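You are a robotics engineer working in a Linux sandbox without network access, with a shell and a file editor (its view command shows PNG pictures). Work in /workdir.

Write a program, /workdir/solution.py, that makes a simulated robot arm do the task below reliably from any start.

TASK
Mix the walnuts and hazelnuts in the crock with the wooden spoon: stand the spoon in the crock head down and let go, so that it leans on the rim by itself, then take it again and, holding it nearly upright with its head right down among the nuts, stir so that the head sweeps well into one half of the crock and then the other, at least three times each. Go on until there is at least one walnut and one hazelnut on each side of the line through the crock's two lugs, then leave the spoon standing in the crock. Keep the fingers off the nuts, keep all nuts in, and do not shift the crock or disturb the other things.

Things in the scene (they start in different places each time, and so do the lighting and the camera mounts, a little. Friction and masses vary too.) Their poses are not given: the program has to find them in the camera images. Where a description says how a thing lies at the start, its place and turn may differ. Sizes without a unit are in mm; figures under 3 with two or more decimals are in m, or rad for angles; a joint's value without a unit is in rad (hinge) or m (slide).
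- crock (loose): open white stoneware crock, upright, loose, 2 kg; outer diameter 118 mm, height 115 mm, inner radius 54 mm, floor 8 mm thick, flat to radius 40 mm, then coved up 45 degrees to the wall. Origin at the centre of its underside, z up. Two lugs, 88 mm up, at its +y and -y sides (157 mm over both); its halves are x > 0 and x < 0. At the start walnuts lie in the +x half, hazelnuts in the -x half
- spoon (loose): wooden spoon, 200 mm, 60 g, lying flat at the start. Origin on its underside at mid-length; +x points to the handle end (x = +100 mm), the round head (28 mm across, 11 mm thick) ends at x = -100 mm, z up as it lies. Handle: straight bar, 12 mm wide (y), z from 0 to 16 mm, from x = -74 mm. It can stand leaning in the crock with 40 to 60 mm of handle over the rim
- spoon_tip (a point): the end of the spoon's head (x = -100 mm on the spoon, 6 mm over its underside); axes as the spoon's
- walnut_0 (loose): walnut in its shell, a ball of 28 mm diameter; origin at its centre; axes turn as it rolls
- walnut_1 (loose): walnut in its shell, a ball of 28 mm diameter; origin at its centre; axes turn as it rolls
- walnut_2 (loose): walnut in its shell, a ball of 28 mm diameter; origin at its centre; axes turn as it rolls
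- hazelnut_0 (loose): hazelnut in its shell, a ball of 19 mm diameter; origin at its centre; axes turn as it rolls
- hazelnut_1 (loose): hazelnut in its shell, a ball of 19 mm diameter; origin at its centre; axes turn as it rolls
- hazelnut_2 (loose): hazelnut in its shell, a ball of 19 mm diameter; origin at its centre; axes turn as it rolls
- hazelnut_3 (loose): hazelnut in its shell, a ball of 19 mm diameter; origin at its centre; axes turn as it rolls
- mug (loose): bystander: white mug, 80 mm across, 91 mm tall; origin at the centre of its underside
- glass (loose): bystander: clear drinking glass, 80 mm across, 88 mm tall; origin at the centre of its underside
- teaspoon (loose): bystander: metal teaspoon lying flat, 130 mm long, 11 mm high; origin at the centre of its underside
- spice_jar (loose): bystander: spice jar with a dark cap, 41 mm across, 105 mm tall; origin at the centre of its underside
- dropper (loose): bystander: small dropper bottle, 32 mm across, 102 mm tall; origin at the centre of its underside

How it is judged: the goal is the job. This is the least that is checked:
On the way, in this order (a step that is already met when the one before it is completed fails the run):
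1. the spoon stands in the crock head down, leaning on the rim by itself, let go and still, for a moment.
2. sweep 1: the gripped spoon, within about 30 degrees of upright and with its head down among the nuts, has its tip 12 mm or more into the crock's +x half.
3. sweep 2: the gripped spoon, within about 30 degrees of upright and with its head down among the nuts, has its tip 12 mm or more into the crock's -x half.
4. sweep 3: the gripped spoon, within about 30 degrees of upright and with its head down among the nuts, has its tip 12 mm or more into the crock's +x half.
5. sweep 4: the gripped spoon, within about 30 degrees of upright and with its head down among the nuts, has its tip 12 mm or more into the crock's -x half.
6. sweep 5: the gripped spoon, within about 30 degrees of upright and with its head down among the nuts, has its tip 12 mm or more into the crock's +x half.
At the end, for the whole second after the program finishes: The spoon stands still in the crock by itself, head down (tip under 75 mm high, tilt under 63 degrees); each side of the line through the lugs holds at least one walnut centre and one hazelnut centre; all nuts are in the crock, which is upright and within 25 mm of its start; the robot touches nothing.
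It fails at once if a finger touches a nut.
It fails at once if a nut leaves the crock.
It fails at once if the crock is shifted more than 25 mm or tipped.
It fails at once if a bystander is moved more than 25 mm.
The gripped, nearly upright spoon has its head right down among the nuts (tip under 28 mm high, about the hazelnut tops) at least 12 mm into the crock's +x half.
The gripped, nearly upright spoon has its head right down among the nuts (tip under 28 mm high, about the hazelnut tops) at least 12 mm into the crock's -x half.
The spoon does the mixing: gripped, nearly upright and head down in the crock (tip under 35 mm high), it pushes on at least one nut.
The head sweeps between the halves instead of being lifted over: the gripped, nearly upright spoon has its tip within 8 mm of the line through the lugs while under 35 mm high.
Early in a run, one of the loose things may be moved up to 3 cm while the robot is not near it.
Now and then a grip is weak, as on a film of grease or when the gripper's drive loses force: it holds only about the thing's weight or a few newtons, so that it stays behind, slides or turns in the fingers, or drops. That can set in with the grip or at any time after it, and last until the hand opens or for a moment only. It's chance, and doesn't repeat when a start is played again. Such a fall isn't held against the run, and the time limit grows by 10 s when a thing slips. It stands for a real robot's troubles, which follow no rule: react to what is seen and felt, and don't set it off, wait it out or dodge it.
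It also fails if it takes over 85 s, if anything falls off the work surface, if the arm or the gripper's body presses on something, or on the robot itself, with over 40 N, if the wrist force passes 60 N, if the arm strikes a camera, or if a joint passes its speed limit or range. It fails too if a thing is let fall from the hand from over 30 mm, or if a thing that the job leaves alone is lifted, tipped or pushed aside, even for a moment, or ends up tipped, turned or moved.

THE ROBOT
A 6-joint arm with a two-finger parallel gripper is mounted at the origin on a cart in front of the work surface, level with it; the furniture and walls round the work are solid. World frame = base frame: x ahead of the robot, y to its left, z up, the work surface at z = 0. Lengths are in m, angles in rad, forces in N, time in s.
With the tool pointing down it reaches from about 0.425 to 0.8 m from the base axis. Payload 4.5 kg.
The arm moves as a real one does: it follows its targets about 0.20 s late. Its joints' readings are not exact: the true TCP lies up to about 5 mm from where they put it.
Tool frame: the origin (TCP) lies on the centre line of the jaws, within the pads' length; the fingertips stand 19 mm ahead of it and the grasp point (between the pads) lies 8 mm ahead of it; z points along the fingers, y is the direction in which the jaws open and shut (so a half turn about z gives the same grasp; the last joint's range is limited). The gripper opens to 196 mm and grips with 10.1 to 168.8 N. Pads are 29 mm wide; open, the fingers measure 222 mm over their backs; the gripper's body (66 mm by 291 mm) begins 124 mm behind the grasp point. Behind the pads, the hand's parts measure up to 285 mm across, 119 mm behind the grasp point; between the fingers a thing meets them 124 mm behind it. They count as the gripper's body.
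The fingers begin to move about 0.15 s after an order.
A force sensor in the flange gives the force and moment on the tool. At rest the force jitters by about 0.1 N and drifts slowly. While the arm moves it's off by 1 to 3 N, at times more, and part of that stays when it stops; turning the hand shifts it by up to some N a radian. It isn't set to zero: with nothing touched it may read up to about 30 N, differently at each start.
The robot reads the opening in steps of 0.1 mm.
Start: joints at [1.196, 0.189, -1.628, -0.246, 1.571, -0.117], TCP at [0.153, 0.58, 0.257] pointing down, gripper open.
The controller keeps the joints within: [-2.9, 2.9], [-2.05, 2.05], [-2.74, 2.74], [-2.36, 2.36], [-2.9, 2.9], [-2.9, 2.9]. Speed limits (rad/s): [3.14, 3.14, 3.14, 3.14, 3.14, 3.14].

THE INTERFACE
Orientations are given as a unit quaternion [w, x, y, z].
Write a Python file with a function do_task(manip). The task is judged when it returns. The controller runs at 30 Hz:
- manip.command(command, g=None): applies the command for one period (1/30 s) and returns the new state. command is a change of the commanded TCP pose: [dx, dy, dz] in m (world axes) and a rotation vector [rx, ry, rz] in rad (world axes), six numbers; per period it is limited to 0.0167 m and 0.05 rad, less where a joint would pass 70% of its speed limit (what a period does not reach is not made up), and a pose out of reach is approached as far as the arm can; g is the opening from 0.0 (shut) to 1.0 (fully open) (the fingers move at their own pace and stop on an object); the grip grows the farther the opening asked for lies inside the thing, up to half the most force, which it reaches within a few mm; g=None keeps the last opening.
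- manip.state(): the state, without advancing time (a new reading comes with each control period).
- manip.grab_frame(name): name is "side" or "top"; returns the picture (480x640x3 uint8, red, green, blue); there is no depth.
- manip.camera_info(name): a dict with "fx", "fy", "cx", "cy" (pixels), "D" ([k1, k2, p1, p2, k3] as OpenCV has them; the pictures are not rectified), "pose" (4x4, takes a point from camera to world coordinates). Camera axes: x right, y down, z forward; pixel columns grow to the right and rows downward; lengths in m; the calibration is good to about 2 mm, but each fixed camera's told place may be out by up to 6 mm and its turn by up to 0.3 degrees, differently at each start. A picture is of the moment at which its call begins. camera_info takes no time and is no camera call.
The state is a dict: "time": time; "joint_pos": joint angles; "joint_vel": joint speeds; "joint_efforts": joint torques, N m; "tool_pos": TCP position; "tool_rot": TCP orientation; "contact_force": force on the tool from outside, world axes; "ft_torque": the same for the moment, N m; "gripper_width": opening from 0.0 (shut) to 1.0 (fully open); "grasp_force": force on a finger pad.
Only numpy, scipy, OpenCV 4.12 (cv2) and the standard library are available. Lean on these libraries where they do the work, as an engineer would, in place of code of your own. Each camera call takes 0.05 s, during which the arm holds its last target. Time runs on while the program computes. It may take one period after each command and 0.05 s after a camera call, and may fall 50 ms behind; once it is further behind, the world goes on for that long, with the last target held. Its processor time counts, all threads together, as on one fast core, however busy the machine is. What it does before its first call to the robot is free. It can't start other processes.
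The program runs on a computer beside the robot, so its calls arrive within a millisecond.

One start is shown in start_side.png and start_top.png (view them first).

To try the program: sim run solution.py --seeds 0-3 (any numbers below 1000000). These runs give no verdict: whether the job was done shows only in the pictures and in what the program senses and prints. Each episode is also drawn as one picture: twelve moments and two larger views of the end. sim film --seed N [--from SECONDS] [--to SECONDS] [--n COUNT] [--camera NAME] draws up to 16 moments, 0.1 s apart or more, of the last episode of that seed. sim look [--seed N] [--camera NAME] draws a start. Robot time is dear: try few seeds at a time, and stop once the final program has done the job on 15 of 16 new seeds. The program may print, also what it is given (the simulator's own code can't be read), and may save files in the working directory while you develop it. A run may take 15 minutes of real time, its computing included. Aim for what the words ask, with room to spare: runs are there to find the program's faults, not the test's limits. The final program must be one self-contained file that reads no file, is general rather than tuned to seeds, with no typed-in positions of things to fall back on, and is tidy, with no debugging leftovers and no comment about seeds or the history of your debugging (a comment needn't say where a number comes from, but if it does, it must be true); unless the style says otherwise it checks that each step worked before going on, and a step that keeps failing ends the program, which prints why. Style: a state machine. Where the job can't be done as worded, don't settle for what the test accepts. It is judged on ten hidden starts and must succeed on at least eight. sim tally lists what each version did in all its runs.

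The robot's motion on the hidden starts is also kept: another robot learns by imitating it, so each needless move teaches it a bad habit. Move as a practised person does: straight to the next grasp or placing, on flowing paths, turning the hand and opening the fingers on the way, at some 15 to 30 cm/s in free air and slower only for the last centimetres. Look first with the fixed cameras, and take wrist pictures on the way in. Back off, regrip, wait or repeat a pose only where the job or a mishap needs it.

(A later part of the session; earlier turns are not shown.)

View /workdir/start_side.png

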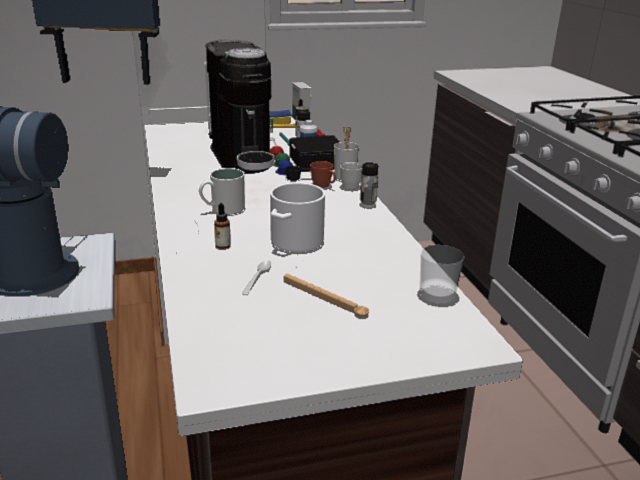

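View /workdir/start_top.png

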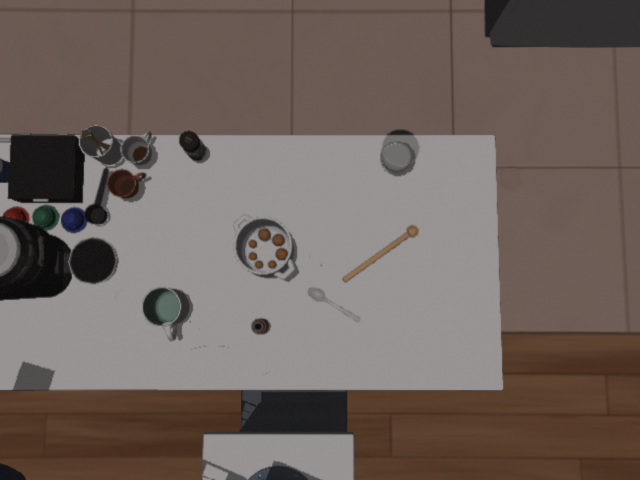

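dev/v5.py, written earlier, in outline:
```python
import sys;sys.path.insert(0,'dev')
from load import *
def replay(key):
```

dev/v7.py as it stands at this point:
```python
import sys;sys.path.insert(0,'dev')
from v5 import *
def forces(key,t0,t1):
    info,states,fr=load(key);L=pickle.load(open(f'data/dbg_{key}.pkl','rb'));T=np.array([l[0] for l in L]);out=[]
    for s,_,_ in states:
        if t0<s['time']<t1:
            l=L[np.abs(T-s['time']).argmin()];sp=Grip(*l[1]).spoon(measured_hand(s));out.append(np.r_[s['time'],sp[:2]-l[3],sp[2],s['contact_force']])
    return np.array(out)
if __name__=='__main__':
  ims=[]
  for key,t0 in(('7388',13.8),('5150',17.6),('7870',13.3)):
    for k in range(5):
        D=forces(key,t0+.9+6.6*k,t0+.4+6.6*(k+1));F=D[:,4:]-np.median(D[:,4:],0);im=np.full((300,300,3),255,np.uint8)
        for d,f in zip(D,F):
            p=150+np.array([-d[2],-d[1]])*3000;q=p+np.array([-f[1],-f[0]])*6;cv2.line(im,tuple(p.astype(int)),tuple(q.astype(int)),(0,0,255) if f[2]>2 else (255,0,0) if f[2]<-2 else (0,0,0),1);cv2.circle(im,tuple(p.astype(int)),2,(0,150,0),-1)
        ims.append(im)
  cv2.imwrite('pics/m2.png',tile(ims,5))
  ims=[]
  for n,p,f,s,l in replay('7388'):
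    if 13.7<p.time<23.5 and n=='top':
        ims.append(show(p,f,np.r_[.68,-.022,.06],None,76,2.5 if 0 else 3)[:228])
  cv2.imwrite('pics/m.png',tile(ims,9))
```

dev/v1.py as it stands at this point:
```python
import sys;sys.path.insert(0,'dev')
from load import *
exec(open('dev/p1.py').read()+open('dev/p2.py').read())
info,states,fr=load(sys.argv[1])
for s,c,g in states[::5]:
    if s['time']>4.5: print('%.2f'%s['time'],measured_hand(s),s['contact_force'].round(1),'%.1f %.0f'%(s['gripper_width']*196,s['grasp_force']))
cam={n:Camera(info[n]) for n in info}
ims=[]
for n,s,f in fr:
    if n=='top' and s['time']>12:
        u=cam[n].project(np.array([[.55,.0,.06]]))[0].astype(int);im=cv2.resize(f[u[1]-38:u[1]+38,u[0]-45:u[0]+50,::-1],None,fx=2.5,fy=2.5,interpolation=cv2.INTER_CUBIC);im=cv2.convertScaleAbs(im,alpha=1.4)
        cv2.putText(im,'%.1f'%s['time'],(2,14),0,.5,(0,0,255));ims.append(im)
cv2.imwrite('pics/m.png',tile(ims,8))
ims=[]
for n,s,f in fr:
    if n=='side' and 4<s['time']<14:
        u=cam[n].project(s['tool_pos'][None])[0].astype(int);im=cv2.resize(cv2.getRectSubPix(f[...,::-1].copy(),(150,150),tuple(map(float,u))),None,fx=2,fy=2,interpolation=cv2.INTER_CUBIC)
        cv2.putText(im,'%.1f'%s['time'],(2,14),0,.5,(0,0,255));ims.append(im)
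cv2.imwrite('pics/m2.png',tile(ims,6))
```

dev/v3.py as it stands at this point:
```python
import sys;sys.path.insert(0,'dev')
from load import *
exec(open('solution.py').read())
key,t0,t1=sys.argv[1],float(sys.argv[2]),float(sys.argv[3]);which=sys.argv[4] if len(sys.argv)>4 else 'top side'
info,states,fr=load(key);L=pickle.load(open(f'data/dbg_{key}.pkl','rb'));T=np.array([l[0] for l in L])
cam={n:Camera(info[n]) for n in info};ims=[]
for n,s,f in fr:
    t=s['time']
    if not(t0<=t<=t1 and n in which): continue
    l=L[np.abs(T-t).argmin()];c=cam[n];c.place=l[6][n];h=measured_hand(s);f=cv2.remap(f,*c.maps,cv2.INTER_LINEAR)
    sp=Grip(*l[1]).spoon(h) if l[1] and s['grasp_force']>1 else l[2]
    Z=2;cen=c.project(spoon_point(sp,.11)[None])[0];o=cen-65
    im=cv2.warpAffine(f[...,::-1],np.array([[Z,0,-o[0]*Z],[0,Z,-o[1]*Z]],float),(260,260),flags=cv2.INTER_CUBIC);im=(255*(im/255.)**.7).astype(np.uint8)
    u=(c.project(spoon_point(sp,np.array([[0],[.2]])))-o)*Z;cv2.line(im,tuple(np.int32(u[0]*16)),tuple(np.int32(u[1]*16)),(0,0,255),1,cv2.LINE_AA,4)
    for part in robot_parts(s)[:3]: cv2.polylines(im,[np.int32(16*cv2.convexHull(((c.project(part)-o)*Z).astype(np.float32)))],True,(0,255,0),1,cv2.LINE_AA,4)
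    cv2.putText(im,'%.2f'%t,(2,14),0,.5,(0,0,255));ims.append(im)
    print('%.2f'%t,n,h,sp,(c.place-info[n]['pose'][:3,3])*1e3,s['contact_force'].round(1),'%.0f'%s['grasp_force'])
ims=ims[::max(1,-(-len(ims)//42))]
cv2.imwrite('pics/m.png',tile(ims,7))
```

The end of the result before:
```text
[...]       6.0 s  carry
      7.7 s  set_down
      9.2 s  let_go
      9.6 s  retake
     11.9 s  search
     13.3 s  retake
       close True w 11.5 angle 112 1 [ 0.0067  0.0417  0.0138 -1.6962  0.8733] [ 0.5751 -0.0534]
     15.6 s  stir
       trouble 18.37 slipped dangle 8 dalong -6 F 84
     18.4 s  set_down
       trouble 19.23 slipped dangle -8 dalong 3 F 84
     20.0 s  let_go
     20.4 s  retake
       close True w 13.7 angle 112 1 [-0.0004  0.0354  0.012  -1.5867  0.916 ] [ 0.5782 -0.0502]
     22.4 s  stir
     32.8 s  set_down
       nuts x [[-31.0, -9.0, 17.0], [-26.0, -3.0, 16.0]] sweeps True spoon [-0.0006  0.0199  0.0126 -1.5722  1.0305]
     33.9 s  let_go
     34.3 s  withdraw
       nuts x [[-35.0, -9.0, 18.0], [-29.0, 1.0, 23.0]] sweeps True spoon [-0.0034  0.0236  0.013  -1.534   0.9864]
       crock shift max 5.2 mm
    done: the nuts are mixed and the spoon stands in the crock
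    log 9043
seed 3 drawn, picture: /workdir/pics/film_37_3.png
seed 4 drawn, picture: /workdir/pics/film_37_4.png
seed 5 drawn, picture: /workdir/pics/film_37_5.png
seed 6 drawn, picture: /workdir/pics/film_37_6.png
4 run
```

```bash
cd /workdir; cat > dev/v8.py <<'E'
import sys;sys.path.insert(0,'dev')
from v5 import *
ims=[]
for arg in sys.argv[1:]:
    key,t0,t1=arg.split(':');t0,t1=float(t0),float(t1)
    for n,p,f,s,l in replay(key):
        if t0<p.time<t1:
            sp=Grip(*l[1]).spoon(p.hand) if s['grasp_force']>1 else l[2];ims.append(show(p,f,spoon_point(sp,.1),sp));print(key,'%.2f'%p.time,n,s['contact_force'].round(1),sp-np.r_[l[3],0,0,0],'%.2f'%spoon_score(p,sp[None])[0],(p.camera.place*1e3).round(1))
cv2.imwrite('pics/m.png',tile(ims,9))
E
python3 dev/v8.py 7051:14.2:15.9 9043:17.6:19.5 9043:11:12
cat > dev/v9.py <<'E'
import sys;sys.path.insert(0,'dev')
from v5 import *
ims=[]
for arg in sys.argv[1:]:
    key,ts=arg.split(':');ts=[float(t) for t in ts.split(',')];last=None
    for n,p,f,s,l in replay(key):
        if n=='top' and ts and p.time>ts[0]-.2:
            ts.pop(0);sp=Grip(*l[1]).spoon(p.hand) if s['grasp_force']>1 else l[2];crock=l[3]
            w,h=find_nuts(p,crock,sp)
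            v=np.dstack([p.plan_view(c,crock,.02,.06,.0004)[0] for c in(p.blue,p.green,p.red)]);v=(255*np.clip(v*.85,0,1)**.7).astype(np.uint8).copy()
            hid=p.plan_view(p.hidden,crock,.02,.06,.0004)[0];cv2.drawContours(v,cv2.findContours(hid,1,1)[0],-1,(0,200,0),1)
            for L,r,col in((w,.014,(0,0,255)),(h,.0095,(255,0,0))):
                for x in L: cv2.circle(v,(int(x[1]/.0004+150.5),int(x[0]/.0004+150.5)),int(r/.0004),col,1)
            d=flat(l[4]+np.pi/2)[1::-1]*200;cv2.line(v,tuple(np.int32(150+d)),tuple(np.int32(150-d)),(0,255,255),1)
            cv2.putText(v,'%s %.1f'%(key,p.time),(2,14),0,.5,(0,0,255));ims.append(v)
cv2.imwrite('pics/m2.png',tile(ims,6))
E
python3 dev/v9.py 0373:35.2,38.9,42.8,44.1,52.1,53.3 1242:20,21,22,23,24,25,26,32,38.2,42.2 9043:33.9,35
```

View /workdir/pics/m.png

View /workdir/pics/m2.png

```text
7051 14.28 top [-5.5 -2.4 -5.5] [-0.0197  0.0032  0.0144 -1.5711  1.3727] 0.08 [ 425.2  -80.8 1349.3]
7051 14.47 side [-6.  -2.8 -3.6] [-0.018  -0.0073  0.0142 -1.5707  1.4355] 0.28 [  228.7 -1228.8   646.4]
7051 14.65 top [-6.1  0.1 -3.7] [-0.0108 -0.0157  0.0153 -1.5699  1.4846] 0.05 [ 425.3  -80.9 1349.3]
7051 14.83 side [-6.5  1.6 -2.8] [ 0.0004 -0.0182  0.0154 -1.5697  1.5047] 0.29 [  228.7 -1228.8   646.4]
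7051 15.02 top [-7.7  0.2 -4. ] [ 0.0104 -0.0147  0.0139 -1.5721  1.4977] 0.08 [ 425.5  -81.1 1349.3]
7051 15.23 side [-4.9 -1.5 -3.7] [ 0.0167  0.0138  0.0235 -1.5696  1.343 ] 0.39 [  228.9 -1228.9   646.1]
7051 15.45 top [-4.2  0.1 -2.7] [ 0.0149  0.0167  0.0225 -1.5699  1.2787] 0.05 [ 425.5  -80.4 1349.3]
7051 15.67 side [-3.1 -4.7 15.2] [ 0.0075  0.0147  0.0216 -1.5631  1.1892] 0.24 [  229.1 -1228.9   646.2]
7051 15.88 top [-3.6  0.5  4.5] [ 0.0075  0.0145  0.0218 -1.567   1.1553] 0.08 [ 425.8  -80.6 1349.4]
9043 17.63 side [-5.4  8.6  2.5] [ 0.0061 -0.0173  0.0147 -1.57    1.5036] 0.38 [  222.4 -1240.3   641.6]
9043 17.82 top [-9.3 10.   2.7] [ 0.0145 -0.0095  0.0135 -1.5721  1.4666] 0.04 [ 401.2  -97.4 1377.9]
9043 18.00 side [-5.2  7.8  3.6] [ 0.0171  0.0009  0.0146 -1.5695  1.4079] 0.35 [  222.2 -1240.2   641.6]
9043 18.18 top [-3.1  7.3  4.5] [ 0.0131  0.0129  0.0148 -1.5692  1.3419] 0.07 [ 401.2  -97.2 1377.9]
9043 18.37 side [-3.7  7.4  4. ] [ 0.009   0.0211  0.0146 -1.5698  1.2841] 0.20 [  224.4 -1240.9   641.8]
9043 18.58 top [-3.4  6.5  3.8] [-0.0007  0.0015  0.0142 -1.5707  1.3863] 0.04 [ 401.2  -97.4 1377.9]
9043 18.80 side [-4.7  6.7  7.3] [-0.0056  0.0032  0.0152 -1.5672  1.3398] 0.23 [  223.5 -1240.5   642.1]
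9043 19.02 top [-4.3  6.   6.4] [-0.0013  0.0046  0.0142 -1.5658  1.1891] 0.17 [ 401.3  -97.5 1377.9]
9043 19.23 side [-4.9  4.9  3.8] [-0.0001  0.0087  0.0128 -1.5725  1.0547] 0.01 [  223.  -1240.4   642. ]
9043 19.45 top [-3.8  5.6  6. ] [-0.0004  0.0316  0.0247 -1.571   0.8813] 0.45 [ 401.6  -98.4 1378.1]
9043 11.18 top [-2.9  7.9  3.6] [-0.0011  0.019   0.0142 -1.571   1.0229] 0.03 [ 402.   -98.  1378.1]
9043 11.37 side [-4.3  8.   4.2] [ 0.0056  0.0398  0.0226 -1.7073  0.8385] 0.17 [  222.8 -1240.6   641.5]
9043 11.55 top [-3.5  7.6  6.9] [ 0.0059  0.0393  0.0226 -1.7073  0.8385] 0.36 [ 401.6  -97.7 1378. ]
9043 11.73 side [-3.3  6.3  5.1] [ 0.0064  0.0296  0.012  -1.7128  0.9492] 0.17 [  222.9 -1240.5   641.8]
9043 11.92 top [-1.9  5.4  8.4] [ 0.0064  0.0299  0.012  -1.7128  0.9492] 0.24 [ 401.6  -97.8 1378. ]
```

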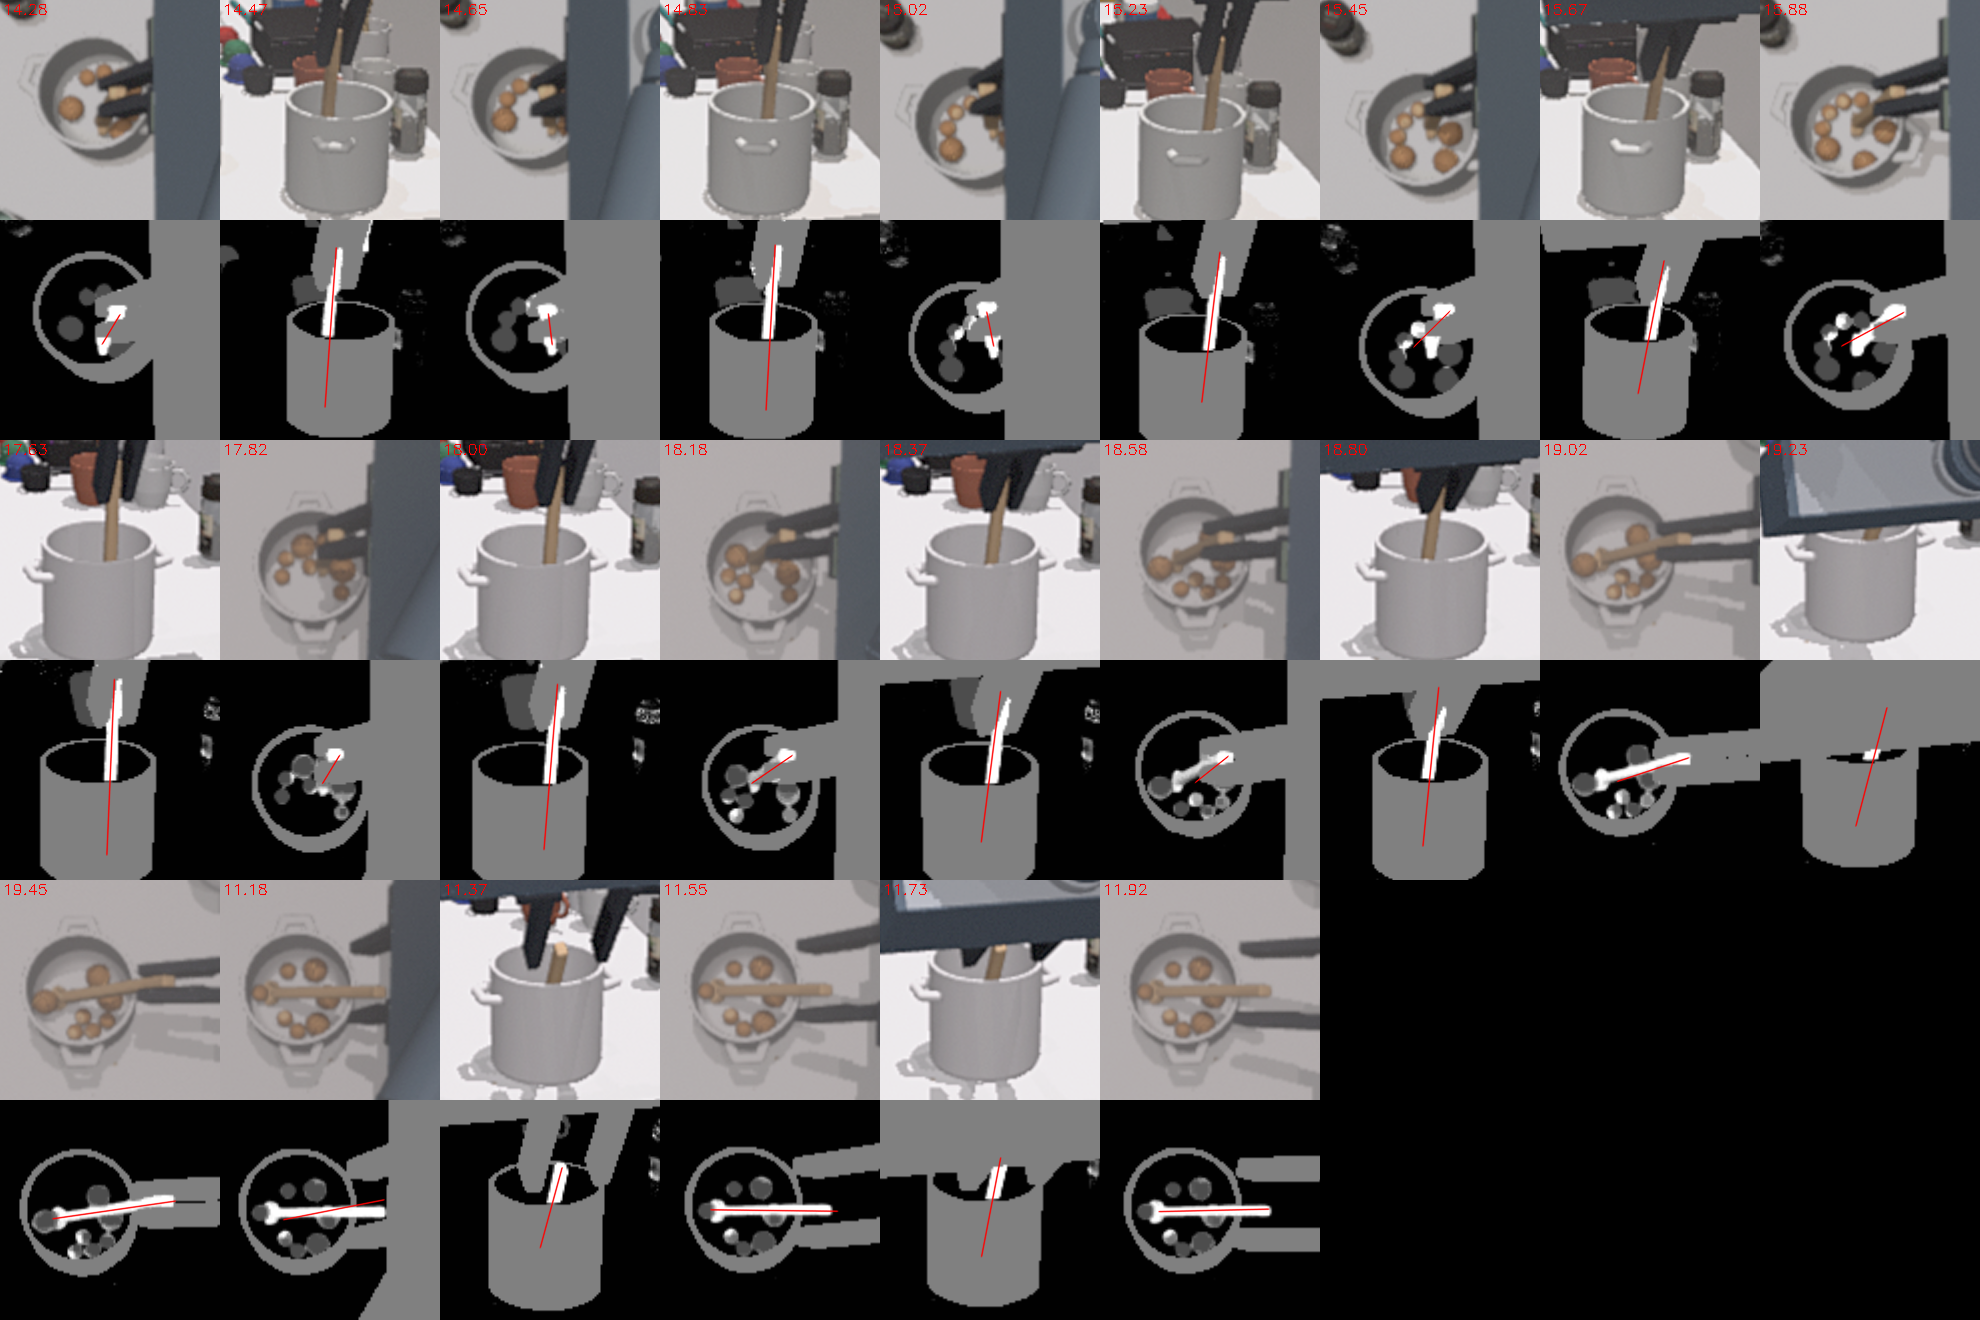

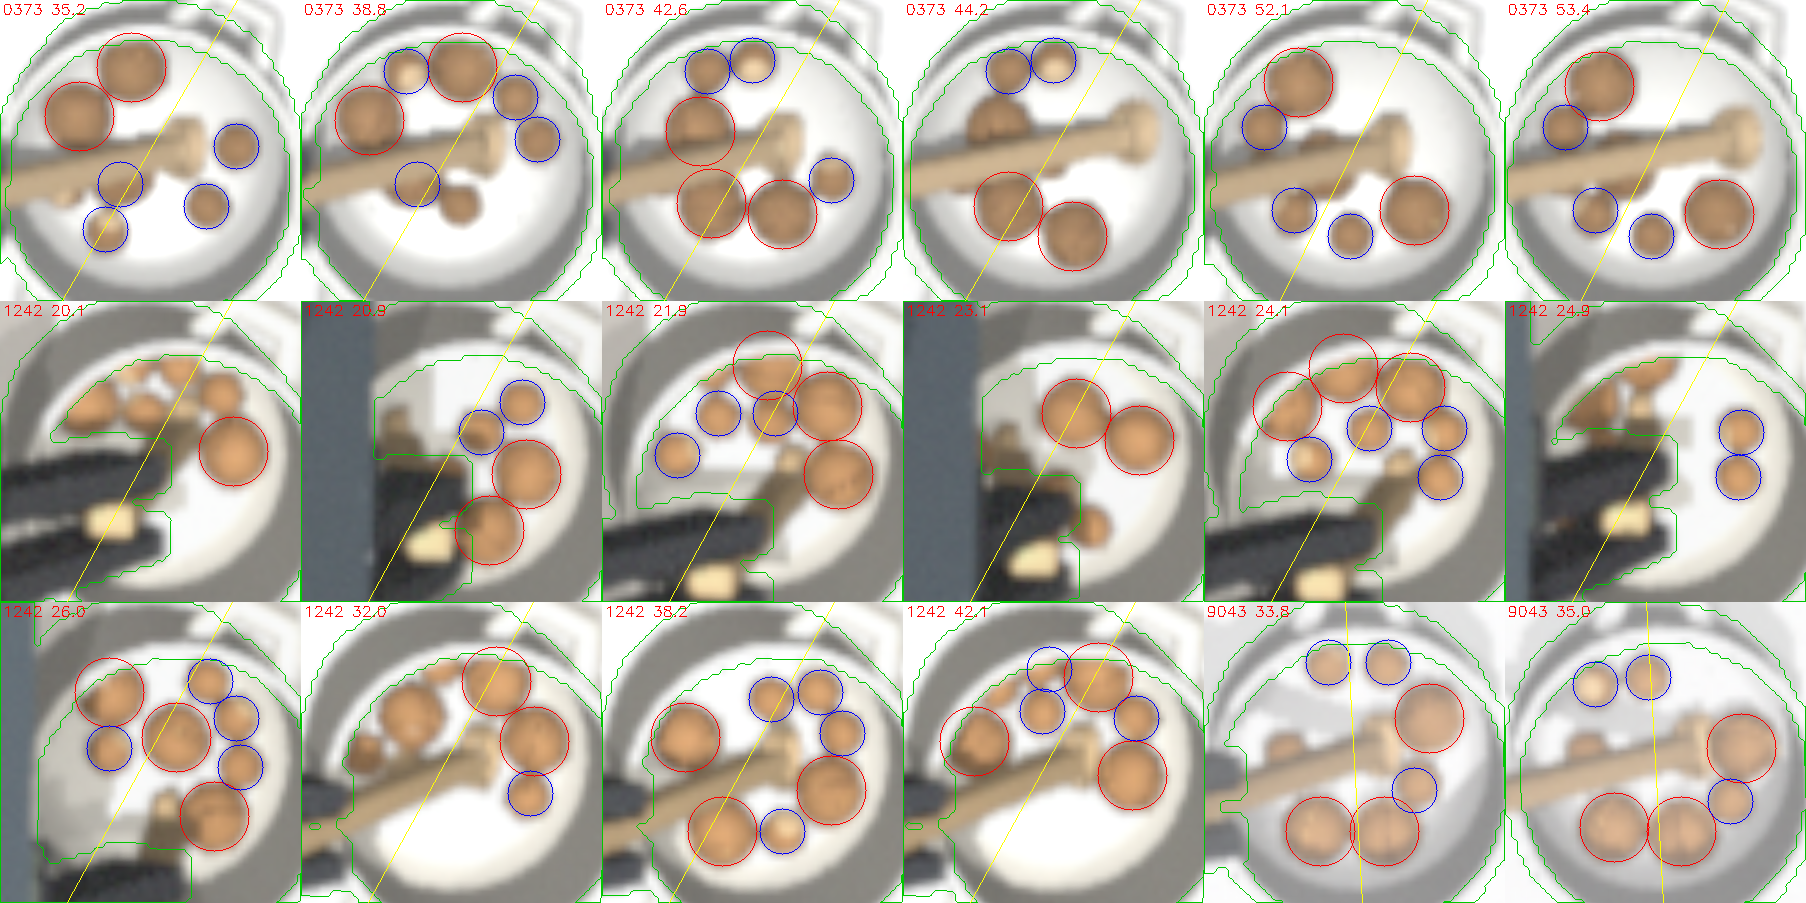

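```bash
cd /workdir; cat > dev/v10.py <<'E'
import sys;sys.path.insert(0,'dev')
from v5 import *
from v7 import forces
lat={}
for n,p,f,s,l in replay('9043'):
    lat[n]=p
    if n=='top' and 11<p.time<13.3:
        for V in([p],[p,lat['side']]):
            sp,sc=fit_leaning(V,l[3],-np.pi/2,rad(40));print('%.2f'%p.time,len(V),sp-np.r_[l[3],0,0,0],'%.2f'%sc,[spoon_score(v,sp[None])[0].round(2) for v in V])
        if p.time>11.9 and p.time<12.1:
            u=p.camera.project(spoon_point(sp,.12)[None])[0].astype(int);print(p.spoon_evidence[u[1]-5:u[1]+6,u[0]-12:u[0]+12:2].round(1),p.camera.nut_redness)
for key,t0,t1 in(('1242',17,31),('0373',27,35),('9043',22,33)):
    D=forces(key,t0,t1);yaw=pickle.load(open(f'data/dbg_{key}.pkl','rb'))[-1][4];d=D[:,1:3]@flat(yaw)[:2]*1e3
    seg=np.split(d,np.flatnonzero(np.diff(np.sign(d)))+1);print(key,np.degrees(yaw),[int(x[np.abs(x).argmax()]) for x in seg])
E
python3 dev/v10.py
```

```text
11.18 1 [ 0.0064  0.0409  0.0139 -1.7126  0.8745] 0.40 [np.float64(0.4)]
11.18 2 [ 0.0056  0.0401  0.0235 -1.7072  0.8319] 0.52 [np.float64(0.39), np.float64(0.15)]
11.55 1 [ 0.006   0.0416  0.0141 -1.7072  0.8697] 0.39 [np.float64(0.39)]
11.55 2 [ 0.0056  0.0409  0.0138 -1.6962  0.8756] 0.56 [np.float64(0.39), np.float64(0.18)]
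11.92 1 [ 0.006   0.0416  0.0141 -1.7072  0.8697] 0.39 [np.float64(0.39)]
11.92 2 [ 0.0064  0.0413  0.0142 -1.7017  0.8711] 0.55 [np.float64(0.38), np.float64(0.17)]
[[-1.  -1.  -0.8 -1.  -1.  -1.  -1.  -1.  -1.  -1.  -1.   0. ]
 [-1.  -1.  -1.  -1.  -1.  -1.  -1.  -1.  -1.  -1.  -1.   0. ]
 [-1.  -1.  -0.9 -0.9 -0.6 -0.  -0.2 -0.6 -0.3 -0.1 -0.   0. ]
 [ 0.4  0.6  0.6  0.6  0.8  1.   1.   1.   1.   1.   1.   1. ]
 [ 1.   1.   1.   1.   1.   1.   1.   1.   1.   1.   1.   1. ]
 [ 1.   1.   1.   1.   1.   1.   1.   1.   1.   1.   1.   1. ]
 [ 1.   1.   1.   1.   1.   1.   1.   1.   1.   1.   1.   1. ]
 [ 0.9  0.8  1.   1.   0.8  0.8  1.   0.8  0.9  0.8  1.   0.9]
 [-0.8 -0.8 -0.3  0.3 -0.2 -0.2 -0.1 -0.1  0.2 -0.7 -0.5  0. ]
 [-1.  -1.  -1.   0.2 -0.2 -0.3 -0.3 -0.1 -0.2 -1.  -1.   0. ]
 [-1.  -1.  -1.   0.1 -0.2 -0.3 -0.3 -0.1 -0.8 -1.  -1.   0. ]] 0.2114036
12.35 1 [ 0.0064  0.0409  0.0134 -1.7126  0.8768] 0.40 [np.float64(0.4)]
12.35 2 [ 0.0064  0.0413  0.0142 -1.7017  0.8711] 0.45 [np.float64(0.39), np.float64(0.07)]
12.78 1 [ 0.006   0.0413  0.0137 -1.6908  0.874 ] 0.38 [np.float64(0.38)]
12.78 2 [ 0.006   0.0413  0.0142 -1.7017  0.8713] 0.46 [np.float64(0.38), np.float64(0.08)]
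13.22 1 [ 0.006   0.0413  0.0137 -1.6908  0.874 ] 0.38 [np.float64(0.38)]
13.22 2 [ 0.0056  0.0386  0.0135 -1.6908  0.8896] 0.51 [np.float64(0.37), np.float64(0.15)]
1242 61.49999999999999 [37, -10, 25, -20, 23, -16, 26, -15, 28, -18, 25, -16, 25]
0373 64.0 [24, -20, 22, -21, 22, -16, 25]
9043 -87.00000000000001 [-35, 24, -21, 22, -22, 23, -21, 25, -21, 21]
```

```bash
cd /workdir; cat > dev/v11.py <<'E'
import sys;sys.path.insert(0,'dev')
from v5 import *
for key in sys.argv[1:]:
    pics=deque(maxlen=8);g0=None;G=[];off=0
    for n,p,f,s,l in replay(key):
        if s['grasp_force']<10 or not l[1]: pics.clear();g0=None;off=p.time;continue
        if p.time<off+.45: continue
        g0=g0 or Grip(*l[1]);grip=g0
        if grip.angle<1: continue
        pics.append(p)
        def sc(V,head=False):
            def score(params):
                trials = replace(grip, angle=params[:, :1], along=params[:, 1:])
                unlikely = 0.02 * np.abs(params[:, 0] - grip.angle) + np.abs(params[:, 1] - grip.along)
                return sum(spoon_score(view, trials.spoon(view.hand),head) for view in V) - unlikely
            return score
        held=np.array([grip.angle,grip.along])
        if len(pics)==8:
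            (a,b),best=best_of(sc(pics),held,(rad(4),.01),(25,3),3)
            G.append([p.time,np.degrees(a-held[0]),1e3*(b-held[1])]+[best-best_of(sc(pics),held,(rad(1),.003),(k,2),1)[1] for k in(4,7)]+[sc(pics)(held[None]+[[0,0]])[0]-sc(pics)(held[None]+[[rad(d),0]])[0] for d in (-12,12)])
        if n=='top' and grip.spoon(p.hand)[4]<rad(60):
            (a,b),best=best_of(sc([p],True),held,(rad(1),.003),(12,6),2);print(key,'lean %.1f da %.1f dl %.0f gain %.3f best %.2f'%(p.time,np.degrees(a-held[0]),1e3*(b-held[1]),best-best_of(sc([p],True),held,(rad(1),.003),(3,2),1)[1],best))
    if G: G=np.array(G);print(key,np.percentile(G[:,1:],[0,10,50,90,100],axis=0).round(2))
E
python3 dev/v11.py 0373 1242 9043 7051
```

```text
0373 lean 24.8 da 0.5 dl 5 gain 0.004 best 0.55
0373 lean 35.2 da 0.0 dl 0 gain 0.000 best 0.57
0373 lean 35.4 da 0.0 dl 0 gain 0.000 best 0.59
0373 lean 38.8 da 0.5 dl 2 gain 0.004 best 0.54
0373 lean 38.9 da 0.0 dl 0 gain 0.000 best 0.56
0373 lean 39.2 da 0.0 dl 0 gain 0.000 best 0.57
0373 lean 42.8 da 0.0 dl 0 gain 0.000 best 0.57
0373 lean 48.0 da 0.0 dl 0 gain 0.000 best 0.66
0373 lean 52.1 da 0.5 dl 2 gain 0.001 best 0.56
0373 lean 52.3 da 0.0 dl 0 gain 0.000 best 0.58
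0373 [[ -1.   -15.    -0.01  -0.01   1.4    1.06]
 [ -1.    -7.5   -0.    -0.     1.48   1.1 ]
 [  0.    -5.     0.     0.     1.65   1.29]
 [  0.     0.     0.01   0.01   1.81   1.58]
 [  0.     0.     0.02   0.02   1.98   1.73]]
1242 lean 14.1 da -1.0 dl -11 gain 0.010 best 0.51
1242 lean 14.5 da -1.0 dl -9 gain 0.007 best 0.47
1242 lean 17.2 da -1.0 dl -8 gain 0.004 best 0.51
1242 lean 31.2 da 0.0 dl -5 gain 0.002 best 0.45
1242 lean 31.7 da -0.5 dl -5 gain 0.003 best 0.47
1242 lean 32.0 da 0.0 dl -5 gain 0.001 best 0.46
1242 lean 32.1 da -0.5 dl -6 gain 0.008 best 0.47
1242 lean 37.8 da -1.0 dl -8 gain 0.001 best 0.43
1242 lean 38.2 da -1.5 dl -8 gain 0.002 best 0.43
1242 lean 38.3 da -1.5 dl -8 gain 0.003 best 0.43
1242 lean 41.7 da -1.0 dl -6 gain 0.000 best 0.42
1242 lean 42.1 da -1.0 dl -6 gain 0.000 best 0.43
1242 lean 42.2 da -1.0 dl -3 gain 0.000 best 0.43
1242 [[ -2.   -35.    -0.01  -0.01   1.03   0.47]
 [ -1.   -27.5    0.     0.     1.11   0.88]
 [ -1.   -20.     0.02   0.02   1.34   1.05]
 [  0.    -7.5    0.04   0.04   1.6    1.33]
 [  3.    -2.5    0.09   0.09   1.86   1.55]]
9043 lean 16.0 da -1.0 dl -2 gain 0.001 best 0.45
9043 lean 19.4 da 0.0 dl -2 gain 0.001 best 0.45
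9043 lean 19.9 da 0.0 dl -3 gain 0.000 best 0.44
9043 lean 22.6 da 0.5 dl 0 gain 0.005 best 0.37
9043 lean 33.9 da 3.0 dl 12 gain 0.004 best 0.32
9043 [[ -2.   -37.5   -0.01  -0.01   0.89  -0.23]
 [ -2.   -35.    -0.    -0.     1.03   0.59]
 [  0.   -15.     0.01   0.01   1.18   0.69]
 [  1.    -5.     0.05   0.05   1.34   0.91]
 [  8.     0.     0.23   0.12   1.46   0.99]]
7051 [[ -5.   -37.5    0.03   0.03   0.48   0.64]
 [ -5.   -37.5    0.05   0.05   0.61   0.65]
 [ -4.   -35.     0.07   0.07   0.69   0.77]
 [ -3.   -25.     0.12   0.12   0.83   0.91]
 [ -3.   -25.     0.14   0.14   0.86   0.92]]
```

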